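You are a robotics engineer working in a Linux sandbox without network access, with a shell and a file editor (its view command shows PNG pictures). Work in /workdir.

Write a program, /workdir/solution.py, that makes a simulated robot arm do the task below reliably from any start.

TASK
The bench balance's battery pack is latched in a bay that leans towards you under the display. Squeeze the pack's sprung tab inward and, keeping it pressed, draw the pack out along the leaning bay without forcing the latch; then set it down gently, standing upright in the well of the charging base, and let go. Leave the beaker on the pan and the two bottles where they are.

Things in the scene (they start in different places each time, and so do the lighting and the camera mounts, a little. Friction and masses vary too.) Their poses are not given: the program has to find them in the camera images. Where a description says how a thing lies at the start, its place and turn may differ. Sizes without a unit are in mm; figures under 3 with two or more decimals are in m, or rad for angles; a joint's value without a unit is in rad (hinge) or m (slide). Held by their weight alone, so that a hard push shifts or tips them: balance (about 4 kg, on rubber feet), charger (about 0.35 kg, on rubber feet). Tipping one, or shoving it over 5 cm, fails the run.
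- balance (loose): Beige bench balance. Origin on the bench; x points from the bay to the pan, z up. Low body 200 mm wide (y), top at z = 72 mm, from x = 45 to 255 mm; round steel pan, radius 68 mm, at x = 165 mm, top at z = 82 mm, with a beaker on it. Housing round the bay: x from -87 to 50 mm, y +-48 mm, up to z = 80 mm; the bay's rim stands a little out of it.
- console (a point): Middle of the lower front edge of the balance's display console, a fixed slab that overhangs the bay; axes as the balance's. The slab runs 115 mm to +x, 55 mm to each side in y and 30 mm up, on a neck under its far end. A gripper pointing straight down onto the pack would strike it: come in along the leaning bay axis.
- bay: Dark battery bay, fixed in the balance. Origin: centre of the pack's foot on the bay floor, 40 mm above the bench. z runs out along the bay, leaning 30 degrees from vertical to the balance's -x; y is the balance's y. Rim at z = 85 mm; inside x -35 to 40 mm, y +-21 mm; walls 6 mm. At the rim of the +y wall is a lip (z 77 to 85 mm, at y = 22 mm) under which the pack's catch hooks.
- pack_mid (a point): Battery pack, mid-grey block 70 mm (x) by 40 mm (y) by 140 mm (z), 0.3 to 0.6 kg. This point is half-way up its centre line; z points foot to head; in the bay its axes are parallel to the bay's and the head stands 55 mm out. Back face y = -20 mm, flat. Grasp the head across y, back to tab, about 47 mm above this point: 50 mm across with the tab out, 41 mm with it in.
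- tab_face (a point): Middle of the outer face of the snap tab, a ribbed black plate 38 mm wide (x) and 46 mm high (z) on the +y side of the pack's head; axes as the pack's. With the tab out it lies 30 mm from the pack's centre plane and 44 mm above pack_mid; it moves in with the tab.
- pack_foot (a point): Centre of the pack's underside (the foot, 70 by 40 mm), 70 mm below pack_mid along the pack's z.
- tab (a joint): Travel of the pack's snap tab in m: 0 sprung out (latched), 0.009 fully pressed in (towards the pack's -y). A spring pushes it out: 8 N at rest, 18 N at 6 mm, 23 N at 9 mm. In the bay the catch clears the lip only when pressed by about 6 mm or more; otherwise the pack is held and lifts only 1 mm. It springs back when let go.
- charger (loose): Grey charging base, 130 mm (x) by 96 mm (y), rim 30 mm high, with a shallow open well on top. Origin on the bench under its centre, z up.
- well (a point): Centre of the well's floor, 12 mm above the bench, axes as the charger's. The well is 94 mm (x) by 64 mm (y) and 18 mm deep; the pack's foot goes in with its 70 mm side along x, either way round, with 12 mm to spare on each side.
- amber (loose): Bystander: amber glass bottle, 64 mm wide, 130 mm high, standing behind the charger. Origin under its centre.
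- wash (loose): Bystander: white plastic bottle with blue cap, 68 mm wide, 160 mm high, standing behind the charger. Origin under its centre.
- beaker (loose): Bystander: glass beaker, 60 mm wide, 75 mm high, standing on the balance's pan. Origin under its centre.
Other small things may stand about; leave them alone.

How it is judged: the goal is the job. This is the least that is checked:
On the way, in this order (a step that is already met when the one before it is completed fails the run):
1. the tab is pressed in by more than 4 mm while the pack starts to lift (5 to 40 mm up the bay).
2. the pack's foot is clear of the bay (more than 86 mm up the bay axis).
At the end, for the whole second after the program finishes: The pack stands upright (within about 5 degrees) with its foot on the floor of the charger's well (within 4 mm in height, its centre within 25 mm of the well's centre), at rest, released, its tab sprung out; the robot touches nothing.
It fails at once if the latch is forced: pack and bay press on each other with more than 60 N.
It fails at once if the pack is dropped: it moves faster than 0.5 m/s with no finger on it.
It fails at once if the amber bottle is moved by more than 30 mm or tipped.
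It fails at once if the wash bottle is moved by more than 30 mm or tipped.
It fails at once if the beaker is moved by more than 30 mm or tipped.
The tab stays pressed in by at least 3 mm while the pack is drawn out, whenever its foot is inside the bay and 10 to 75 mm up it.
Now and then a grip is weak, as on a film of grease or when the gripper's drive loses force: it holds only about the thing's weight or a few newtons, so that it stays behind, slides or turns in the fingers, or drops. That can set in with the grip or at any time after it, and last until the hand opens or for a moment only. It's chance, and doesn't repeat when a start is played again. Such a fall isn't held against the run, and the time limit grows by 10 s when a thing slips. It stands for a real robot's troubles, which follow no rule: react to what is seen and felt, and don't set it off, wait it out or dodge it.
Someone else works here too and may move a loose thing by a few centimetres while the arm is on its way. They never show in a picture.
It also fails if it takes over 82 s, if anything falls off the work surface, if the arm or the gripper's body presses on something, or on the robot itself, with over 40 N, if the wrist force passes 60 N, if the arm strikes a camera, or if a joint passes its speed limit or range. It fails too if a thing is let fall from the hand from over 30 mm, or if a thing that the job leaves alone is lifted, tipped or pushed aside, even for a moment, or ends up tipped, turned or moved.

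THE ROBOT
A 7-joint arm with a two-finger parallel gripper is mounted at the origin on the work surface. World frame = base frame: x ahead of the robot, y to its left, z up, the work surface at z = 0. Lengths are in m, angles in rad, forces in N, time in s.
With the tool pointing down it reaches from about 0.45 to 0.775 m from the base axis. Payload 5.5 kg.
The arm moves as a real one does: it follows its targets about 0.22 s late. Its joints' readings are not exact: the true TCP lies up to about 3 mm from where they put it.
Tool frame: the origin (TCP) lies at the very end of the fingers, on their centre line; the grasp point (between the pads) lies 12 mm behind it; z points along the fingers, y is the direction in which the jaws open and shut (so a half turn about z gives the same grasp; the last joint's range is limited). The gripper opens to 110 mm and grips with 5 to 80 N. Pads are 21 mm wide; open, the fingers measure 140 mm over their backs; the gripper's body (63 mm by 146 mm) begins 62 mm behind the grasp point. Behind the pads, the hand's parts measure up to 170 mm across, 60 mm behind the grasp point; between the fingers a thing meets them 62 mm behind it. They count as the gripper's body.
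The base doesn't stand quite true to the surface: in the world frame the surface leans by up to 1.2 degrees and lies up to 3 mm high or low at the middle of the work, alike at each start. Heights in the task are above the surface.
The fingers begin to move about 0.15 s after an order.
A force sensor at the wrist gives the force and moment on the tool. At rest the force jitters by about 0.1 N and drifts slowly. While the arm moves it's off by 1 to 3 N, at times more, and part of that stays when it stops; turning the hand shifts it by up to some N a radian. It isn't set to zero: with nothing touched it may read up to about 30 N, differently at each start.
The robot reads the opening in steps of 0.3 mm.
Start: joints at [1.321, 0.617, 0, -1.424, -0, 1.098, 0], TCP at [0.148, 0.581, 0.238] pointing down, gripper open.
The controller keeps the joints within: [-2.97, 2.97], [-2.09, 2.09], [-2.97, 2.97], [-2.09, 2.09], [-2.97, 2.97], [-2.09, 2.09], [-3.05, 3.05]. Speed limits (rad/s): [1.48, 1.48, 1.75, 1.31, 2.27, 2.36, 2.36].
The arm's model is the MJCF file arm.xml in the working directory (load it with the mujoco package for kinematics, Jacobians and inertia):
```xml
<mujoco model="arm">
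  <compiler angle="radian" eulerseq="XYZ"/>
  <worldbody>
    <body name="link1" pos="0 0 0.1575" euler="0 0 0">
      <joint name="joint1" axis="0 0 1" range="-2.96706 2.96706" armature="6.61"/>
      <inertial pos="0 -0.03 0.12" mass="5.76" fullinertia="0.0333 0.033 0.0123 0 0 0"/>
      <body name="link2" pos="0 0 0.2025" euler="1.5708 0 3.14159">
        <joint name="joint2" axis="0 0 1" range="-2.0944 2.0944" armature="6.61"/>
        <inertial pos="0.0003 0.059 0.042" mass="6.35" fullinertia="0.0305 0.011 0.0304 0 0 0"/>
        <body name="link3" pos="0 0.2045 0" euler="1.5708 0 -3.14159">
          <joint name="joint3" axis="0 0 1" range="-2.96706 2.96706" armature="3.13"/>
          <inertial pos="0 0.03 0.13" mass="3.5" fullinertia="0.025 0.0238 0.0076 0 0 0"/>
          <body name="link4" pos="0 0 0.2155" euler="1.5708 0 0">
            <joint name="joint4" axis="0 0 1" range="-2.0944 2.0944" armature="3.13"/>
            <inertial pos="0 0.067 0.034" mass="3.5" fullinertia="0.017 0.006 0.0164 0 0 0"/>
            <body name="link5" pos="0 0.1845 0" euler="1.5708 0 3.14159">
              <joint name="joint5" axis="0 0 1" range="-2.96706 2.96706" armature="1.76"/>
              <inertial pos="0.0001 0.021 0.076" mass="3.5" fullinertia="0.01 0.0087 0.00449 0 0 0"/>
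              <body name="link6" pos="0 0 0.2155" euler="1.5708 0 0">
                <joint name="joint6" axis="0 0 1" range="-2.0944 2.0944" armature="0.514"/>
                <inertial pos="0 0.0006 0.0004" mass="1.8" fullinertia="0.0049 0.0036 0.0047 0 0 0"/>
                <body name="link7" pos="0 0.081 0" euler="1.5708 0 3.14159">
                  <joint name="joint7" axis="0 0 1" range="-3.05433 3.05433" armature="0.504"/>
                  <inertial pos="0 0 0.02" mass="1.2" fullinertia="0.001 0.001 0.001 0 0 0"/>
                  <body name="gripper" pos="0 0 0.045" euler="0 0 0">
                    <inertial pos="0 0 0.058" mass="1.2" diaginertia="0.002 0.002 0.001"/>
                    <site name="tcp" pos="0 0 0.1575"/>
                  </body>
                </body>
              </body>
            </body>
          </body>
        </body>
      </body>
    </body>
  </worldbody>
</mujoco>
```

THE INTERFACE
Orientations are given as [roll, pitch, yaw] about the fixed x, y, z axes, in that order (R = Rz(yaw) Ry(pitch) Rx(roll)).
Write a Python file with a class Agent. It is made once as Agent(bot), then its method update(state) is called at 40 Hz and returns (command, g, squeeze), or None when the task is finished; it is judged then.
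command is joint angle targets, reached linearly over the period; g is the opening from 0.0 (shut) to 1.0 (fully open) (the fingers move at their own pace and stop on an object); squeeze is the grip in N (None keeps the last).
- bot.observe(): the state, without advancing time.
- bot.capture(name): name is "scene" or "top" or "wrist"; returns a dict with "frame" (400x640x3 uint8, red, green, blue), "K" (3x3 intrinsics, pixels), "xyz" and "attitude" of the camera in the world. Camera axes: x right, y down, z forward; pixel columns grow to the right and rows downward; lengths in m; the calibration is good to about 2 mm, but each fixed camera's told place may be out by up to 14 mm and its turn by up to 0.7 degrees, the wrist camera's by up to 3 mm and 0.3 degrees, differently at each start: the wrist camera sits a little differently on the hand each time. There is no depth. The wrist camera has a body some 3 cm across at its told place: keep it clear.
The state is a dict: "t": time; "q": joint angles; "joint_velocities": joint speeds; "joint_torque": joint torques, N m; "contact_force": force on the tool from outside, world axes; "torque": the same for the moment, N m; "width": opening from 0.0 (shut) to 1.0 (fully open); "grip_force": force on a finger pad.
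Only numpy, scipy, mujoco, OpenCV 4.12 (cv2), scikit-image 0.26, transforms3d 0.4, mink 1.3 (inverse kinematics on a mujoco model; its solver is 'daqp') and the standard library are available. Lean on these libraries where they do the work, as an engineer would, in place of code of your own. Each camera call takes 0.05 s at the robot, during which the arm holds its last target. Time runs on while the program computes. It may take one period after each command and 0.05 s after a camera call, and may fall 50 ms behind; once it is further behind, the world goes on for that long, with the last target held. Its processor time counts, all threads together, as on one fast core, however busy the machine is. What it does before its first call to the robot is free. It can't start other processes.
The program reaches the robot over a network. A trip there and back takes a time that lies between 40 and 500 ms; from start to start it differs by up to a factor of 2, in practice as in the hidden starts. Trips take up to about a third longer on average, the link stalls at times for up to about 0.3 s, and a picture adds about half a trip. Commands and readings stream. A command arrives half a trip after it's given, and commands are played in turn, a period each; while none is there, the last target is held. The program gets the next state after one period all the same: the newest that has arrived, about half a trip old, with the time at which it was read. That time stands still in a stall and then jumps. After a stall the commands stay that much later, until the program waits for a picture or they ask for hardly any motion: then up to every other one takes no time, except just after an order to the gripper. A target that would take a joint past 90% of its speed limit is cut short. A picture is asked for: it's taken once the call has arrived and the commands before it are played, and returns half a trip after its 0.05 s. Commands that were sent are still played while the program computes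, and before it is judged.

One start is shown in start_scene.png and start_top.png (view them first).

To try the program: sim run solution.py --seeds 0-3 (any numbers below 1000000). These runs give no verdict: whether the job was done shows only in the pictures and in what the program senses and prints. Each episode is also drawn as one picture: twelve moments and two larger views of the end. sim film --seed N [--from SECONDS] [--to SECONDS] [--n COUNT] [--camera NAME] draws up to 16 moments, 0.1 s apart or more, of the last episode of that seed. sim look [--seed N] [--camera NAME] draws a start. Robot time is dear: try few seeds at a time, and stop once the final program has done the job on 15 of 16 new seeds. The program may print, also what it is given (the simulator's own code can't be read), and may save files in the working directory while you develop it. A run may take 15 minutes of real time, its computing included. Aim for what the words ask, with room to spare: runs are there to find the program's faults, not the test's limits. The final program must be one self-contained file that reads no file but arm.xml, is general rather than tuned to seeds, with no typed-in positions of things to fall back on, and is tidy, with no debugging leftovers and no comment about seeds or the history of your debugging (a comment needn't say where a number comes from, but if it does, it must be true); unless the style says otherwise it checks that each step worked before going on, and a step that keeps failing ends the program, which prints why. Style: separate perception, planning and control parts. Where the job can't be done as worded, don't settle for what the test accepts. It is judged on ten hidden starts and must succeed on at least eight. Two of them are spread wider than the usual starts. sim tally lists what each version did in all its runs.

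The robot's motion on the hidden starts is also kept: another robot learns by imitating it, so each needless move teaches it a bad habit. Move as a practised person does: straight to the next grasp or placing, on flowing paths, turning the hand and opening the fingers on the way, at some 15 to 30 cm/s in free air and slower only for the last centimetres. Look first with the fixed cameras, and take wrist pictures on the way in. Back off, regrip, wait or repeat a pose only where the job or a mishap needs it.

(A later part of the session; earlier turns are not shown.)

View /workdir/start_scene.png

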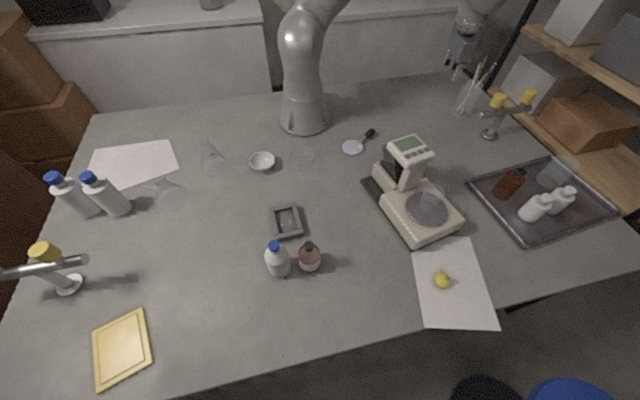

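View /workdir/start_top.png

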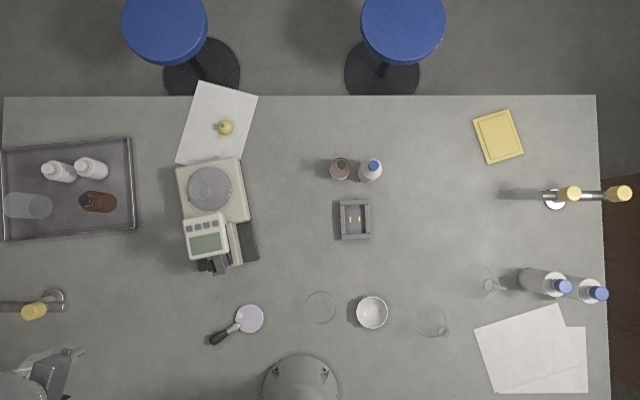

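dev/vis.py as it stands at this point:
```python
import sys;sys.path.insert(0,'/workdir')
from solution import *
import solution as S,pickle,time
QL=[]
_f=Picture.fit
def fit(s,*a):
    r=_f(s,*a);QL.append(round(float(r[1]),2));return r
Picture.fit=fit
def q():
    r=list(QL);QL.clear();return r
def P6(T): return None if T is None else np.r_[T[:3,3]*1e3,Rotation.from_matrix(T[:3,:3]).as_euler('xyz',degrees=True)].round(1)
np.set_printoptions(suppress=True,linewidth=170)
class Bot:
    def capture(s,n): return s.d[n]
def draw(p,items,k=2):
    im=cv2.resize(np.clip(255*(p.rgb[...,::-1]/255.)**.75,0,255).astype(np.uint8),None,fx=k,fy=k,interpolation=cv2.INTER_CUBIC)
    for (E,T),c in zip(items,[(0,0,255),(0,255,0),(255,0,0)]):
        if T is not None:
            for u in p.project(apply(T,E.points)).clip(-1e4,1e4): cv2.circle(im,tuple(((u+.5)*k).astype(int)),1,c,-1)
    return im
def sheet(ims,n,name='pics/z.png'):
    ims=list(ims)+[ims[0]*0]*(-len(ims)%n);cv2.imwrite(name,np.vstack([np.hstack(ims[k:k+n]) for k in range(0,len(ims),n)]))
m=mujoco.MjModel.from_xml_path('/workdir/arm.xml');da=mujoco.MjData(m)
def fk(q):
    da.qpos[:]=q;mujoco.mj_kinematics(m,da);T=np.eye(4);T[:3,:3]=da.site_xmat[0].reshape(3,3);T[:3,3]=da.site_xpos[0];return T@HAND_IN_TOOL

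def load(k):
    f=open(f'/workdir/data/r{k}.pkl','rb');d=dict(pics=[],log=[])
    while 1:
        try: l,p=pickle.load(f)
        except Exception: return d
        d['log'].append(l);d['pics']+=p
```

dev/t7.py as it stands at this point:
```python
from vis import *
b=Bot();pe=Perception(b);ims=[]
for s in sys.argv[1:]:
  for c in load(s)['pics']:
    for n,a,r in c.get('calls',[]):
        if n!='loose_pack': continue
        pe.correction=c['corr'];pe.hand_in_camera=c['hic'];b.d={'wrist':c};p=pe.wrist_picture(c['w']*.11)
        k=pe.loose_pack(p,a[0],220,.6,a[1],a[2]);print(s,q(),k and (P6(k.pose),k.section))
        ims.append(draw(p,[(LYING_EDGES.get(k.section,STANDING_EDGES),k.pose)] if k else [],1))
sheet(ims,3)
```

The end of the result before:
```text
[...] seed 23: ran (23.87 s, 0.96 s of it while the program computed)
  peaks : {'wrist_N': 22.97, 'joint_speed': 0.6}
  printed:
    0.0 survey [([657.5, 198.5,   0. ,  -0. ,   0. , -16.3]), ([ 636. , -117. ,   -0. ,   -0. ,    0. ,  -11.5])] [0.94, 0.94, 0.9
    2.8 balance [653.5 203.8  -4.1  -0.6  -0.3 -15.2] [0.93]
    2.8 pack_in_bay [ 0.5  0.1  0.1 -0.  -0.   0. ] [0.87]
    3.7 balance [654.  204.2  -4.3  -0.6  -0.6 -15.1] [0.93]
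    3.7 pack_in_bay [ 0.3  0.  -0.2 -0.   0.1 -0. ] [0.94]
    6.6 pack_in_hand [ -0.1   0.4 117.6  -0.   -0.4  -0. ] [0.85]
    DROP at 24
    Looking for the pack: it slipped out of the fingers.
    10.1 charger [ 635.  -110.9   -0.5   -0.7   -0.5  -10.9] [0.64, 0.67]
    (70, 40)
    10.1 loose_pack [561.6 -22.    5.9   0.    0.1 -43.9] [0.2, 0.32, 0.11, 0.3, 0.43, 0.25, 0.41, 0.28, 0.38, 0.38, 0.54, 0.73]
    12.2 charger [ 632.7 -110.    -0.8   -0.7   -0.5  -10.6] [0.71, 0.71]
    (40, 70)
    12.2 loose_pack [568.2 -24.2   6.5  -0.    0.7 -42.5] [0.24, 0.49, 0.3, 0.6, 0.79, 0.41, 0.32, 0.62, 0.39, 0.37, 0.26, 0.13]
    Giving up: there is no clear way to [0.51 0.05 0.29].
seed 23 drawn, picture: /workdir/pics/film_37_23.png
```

```bash
cd /workdir; cat > dev/t8.py <<'E'
from vis import *
arm=Arm();pl=Planner(arm)
for s,pt in(('24f',[.59,-.148,0]),('23f',[.54,.05,0])):
    d=load(s);calls=[(n,r) for c in d['pics'] for n,a,r in c.get('calls',[])]
    B=[r for n,r in calls if n=='balance'][-1];C=[r for n,r in calls if n=='charger'][-1];R=RecoveryPlanner(pl,Obstacles(B,C));q0=d['log'][-2][1][0];hand=arm.hand(q0);end=R.viewpoint(np.array(pt),.29);print(q0.round(2),P6(hand),P6(end))
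    for height in np.arange(0.2, 0.56, 0.07):
        up, down = (shift(z=max(height - T[2, 3], 0.02)) @ T for T in (hand, end))
        path = [pl.within_reach(T) for T in sweep([hand, up, up, down, down, end], 30)]
        try: J=arm.follow(q0,path);ok=J[-1].round(2),np.abs(J).max(0).round(2)
        except StepFailed: ok=False
        print(round(height,2),R.reachable(path),round(min(map(arm.stretch,path)),3),round(max(map(arm.stretch,path)),3),round(R.obstacles.clearance(path[3:],R.obstacles.HAND),3),ok)
E
python dev/t8.py; python dev/t7.py 23f 24e 24f 2f| sed 's/\[0.*\] (a//'
```

View /workdir/pics/z.png

```text
[ 1.32  1.84 -1.27 -2.01  0.76  0.17  1.22] [545.6 -91.4 133.   -0.  -78.  -52.8] [ 560.9 -140.7  290.    -0.   -15.   -14.1]
0.2 False 0.407 0.546 0.11 (array([ 0.12,  0.42, -0.47, -1.69,  0.28,  0.82, -0.21]), array([1.32, 1.84, 1.31, 2.09, 0.76, 0.84, 1.22]))
0.27 False 0.408 0.546 0.135 (array([ 0.21,  0.45, -0.59, -1.69,  0.35,  0.83, -0.27]), array([1.32, 1.84, 1.36, 2.09, 0.76, 0.85, 1.22]))
0.34 False 0.408 0.555 0.145 (array([ 0.29,  0.47, -0.71, -1.69,  0.44,  0.85, -0.33]), array([1.32, 1.84, 1.51, 2.09, 0.76, 0.92, 1.22]))
0.41 False 0.41 0.582 0.145 (array([ 0.34,  0.5 , -0.79, -1.69,  0.5 ,  0.87, -0.38]), array([1.35, 1.84, 1.65, 2.09, 0.76, 1.07, 1.22]))
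0.48 False 0.409 0.618 0.145 (array([ 0.35,  0.5 , -0.81, -1.69,  0.5 ,  0.87, -0.38]), array([1.42, 1.84, 1.78, 2.09, 0.76, 1.23, 1.22]))
0.55 False 0.409 0.659 0.145 (array([ 0.34,  0.49, -0.78, -1.69,  0.49,  0.86, -0.37]), array([1.48, 1.84, 1.88, 2.09, 0.76, 1.39, 1.22]))
[ 1.59  1.32 -1.12 -2.08 -0.19  0.29  1.9 ] [489.5  96.3 153.   -0.  -65.  -42.5] [510.1  47.2 290.    0.  -15.    5.3]
0.2 False 0.408 0.486 0.095 (array([ 0.37,  0.26, -0.33, -1.89,  0.13,  0.75, -0.11]), array([1.59, 1.32, 1.12, 2.09, 0.32, 0.77, 1.9 ]))
0.27 False 0.408 0.486 0.107 (array([ 0.52,  0.28, -0.5 , -1.89,  0.21,  0.76, -0.18]), array([1.59, 1.32, 1.19, 2.09, 0.39, 0.78, 1.9 ]))
0.34 False 0.408 0.496 0.132 (array([ 0.69,  0.31, -0.71, -1.89,  0.32,  0.77, -0.26]), array([1.69, 1.32, 1.37, 2.09, 0.51, 0.85, 1.9 ]))
0.41 False 0.409 0.528 0.161 (array([ 2.29, -0.53, -1.91, -1.89, -0.71,  0.9 ,  0.58]), array([2.29, 1.32, 1.91, 2.09, 0.71, 1.05, 1.9 ]))
0.48 False 0.41 0.569 0.168 (array([ 2.34, -0.46, -2.02, -1.89, -0.61,  0.86,  0.5 ]), array([2.37, 1.32, 2.19, 2.09, 0.61, 1.16, 1.9 ]))
0.55 False 0.412 0.615 0.168 (array([ 2.32, -0.48, -1.98, -1.89, -0.65,  0.87,  0.53]), array([2.43, 1.32, 2.27, 2.09, 0.65, 1.32, 1.9 ]))
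23f rray([561.6, -22. ,   5.9,   0. ,   0.1, -43.9]), (70, 40))
23f rray([601.6, -54.9,   7. ,   0. ,   0.1, 137.5]), (40, 70))
24e rray([ 586. , -123.6,   -1.2,    0. ,    2.4,  -16.4]), (40, 70))
24e rray([ 590.6, -166.6,    6.6,   -0. ,    0.9,  -16.3]), (40, 70))
24e rray([ 583.2, -147.5,   -0.3,    0. ,    0. ,  -74.7]), None)
24f rray([ 594.5, -145.1,   -2.3,    0. ,    1.4,  -23.1]), (40, 70))
24f rray([ 594. , -146.4,   -3.6,   -0. ,    0.8,  -22.7]), (40, 70))
2f rray([613.9, -12.3,   3.7,  -0.4,   6.7, -53.8]), (70, 40))
2f rray([623.2, -26.7,   0.6,   0. ,  -0.8, -57.3]), (70, 40))
2f rray([ 439.4,   49.9,   -2.7,    0. ,    0. , -147.5]), None)
```

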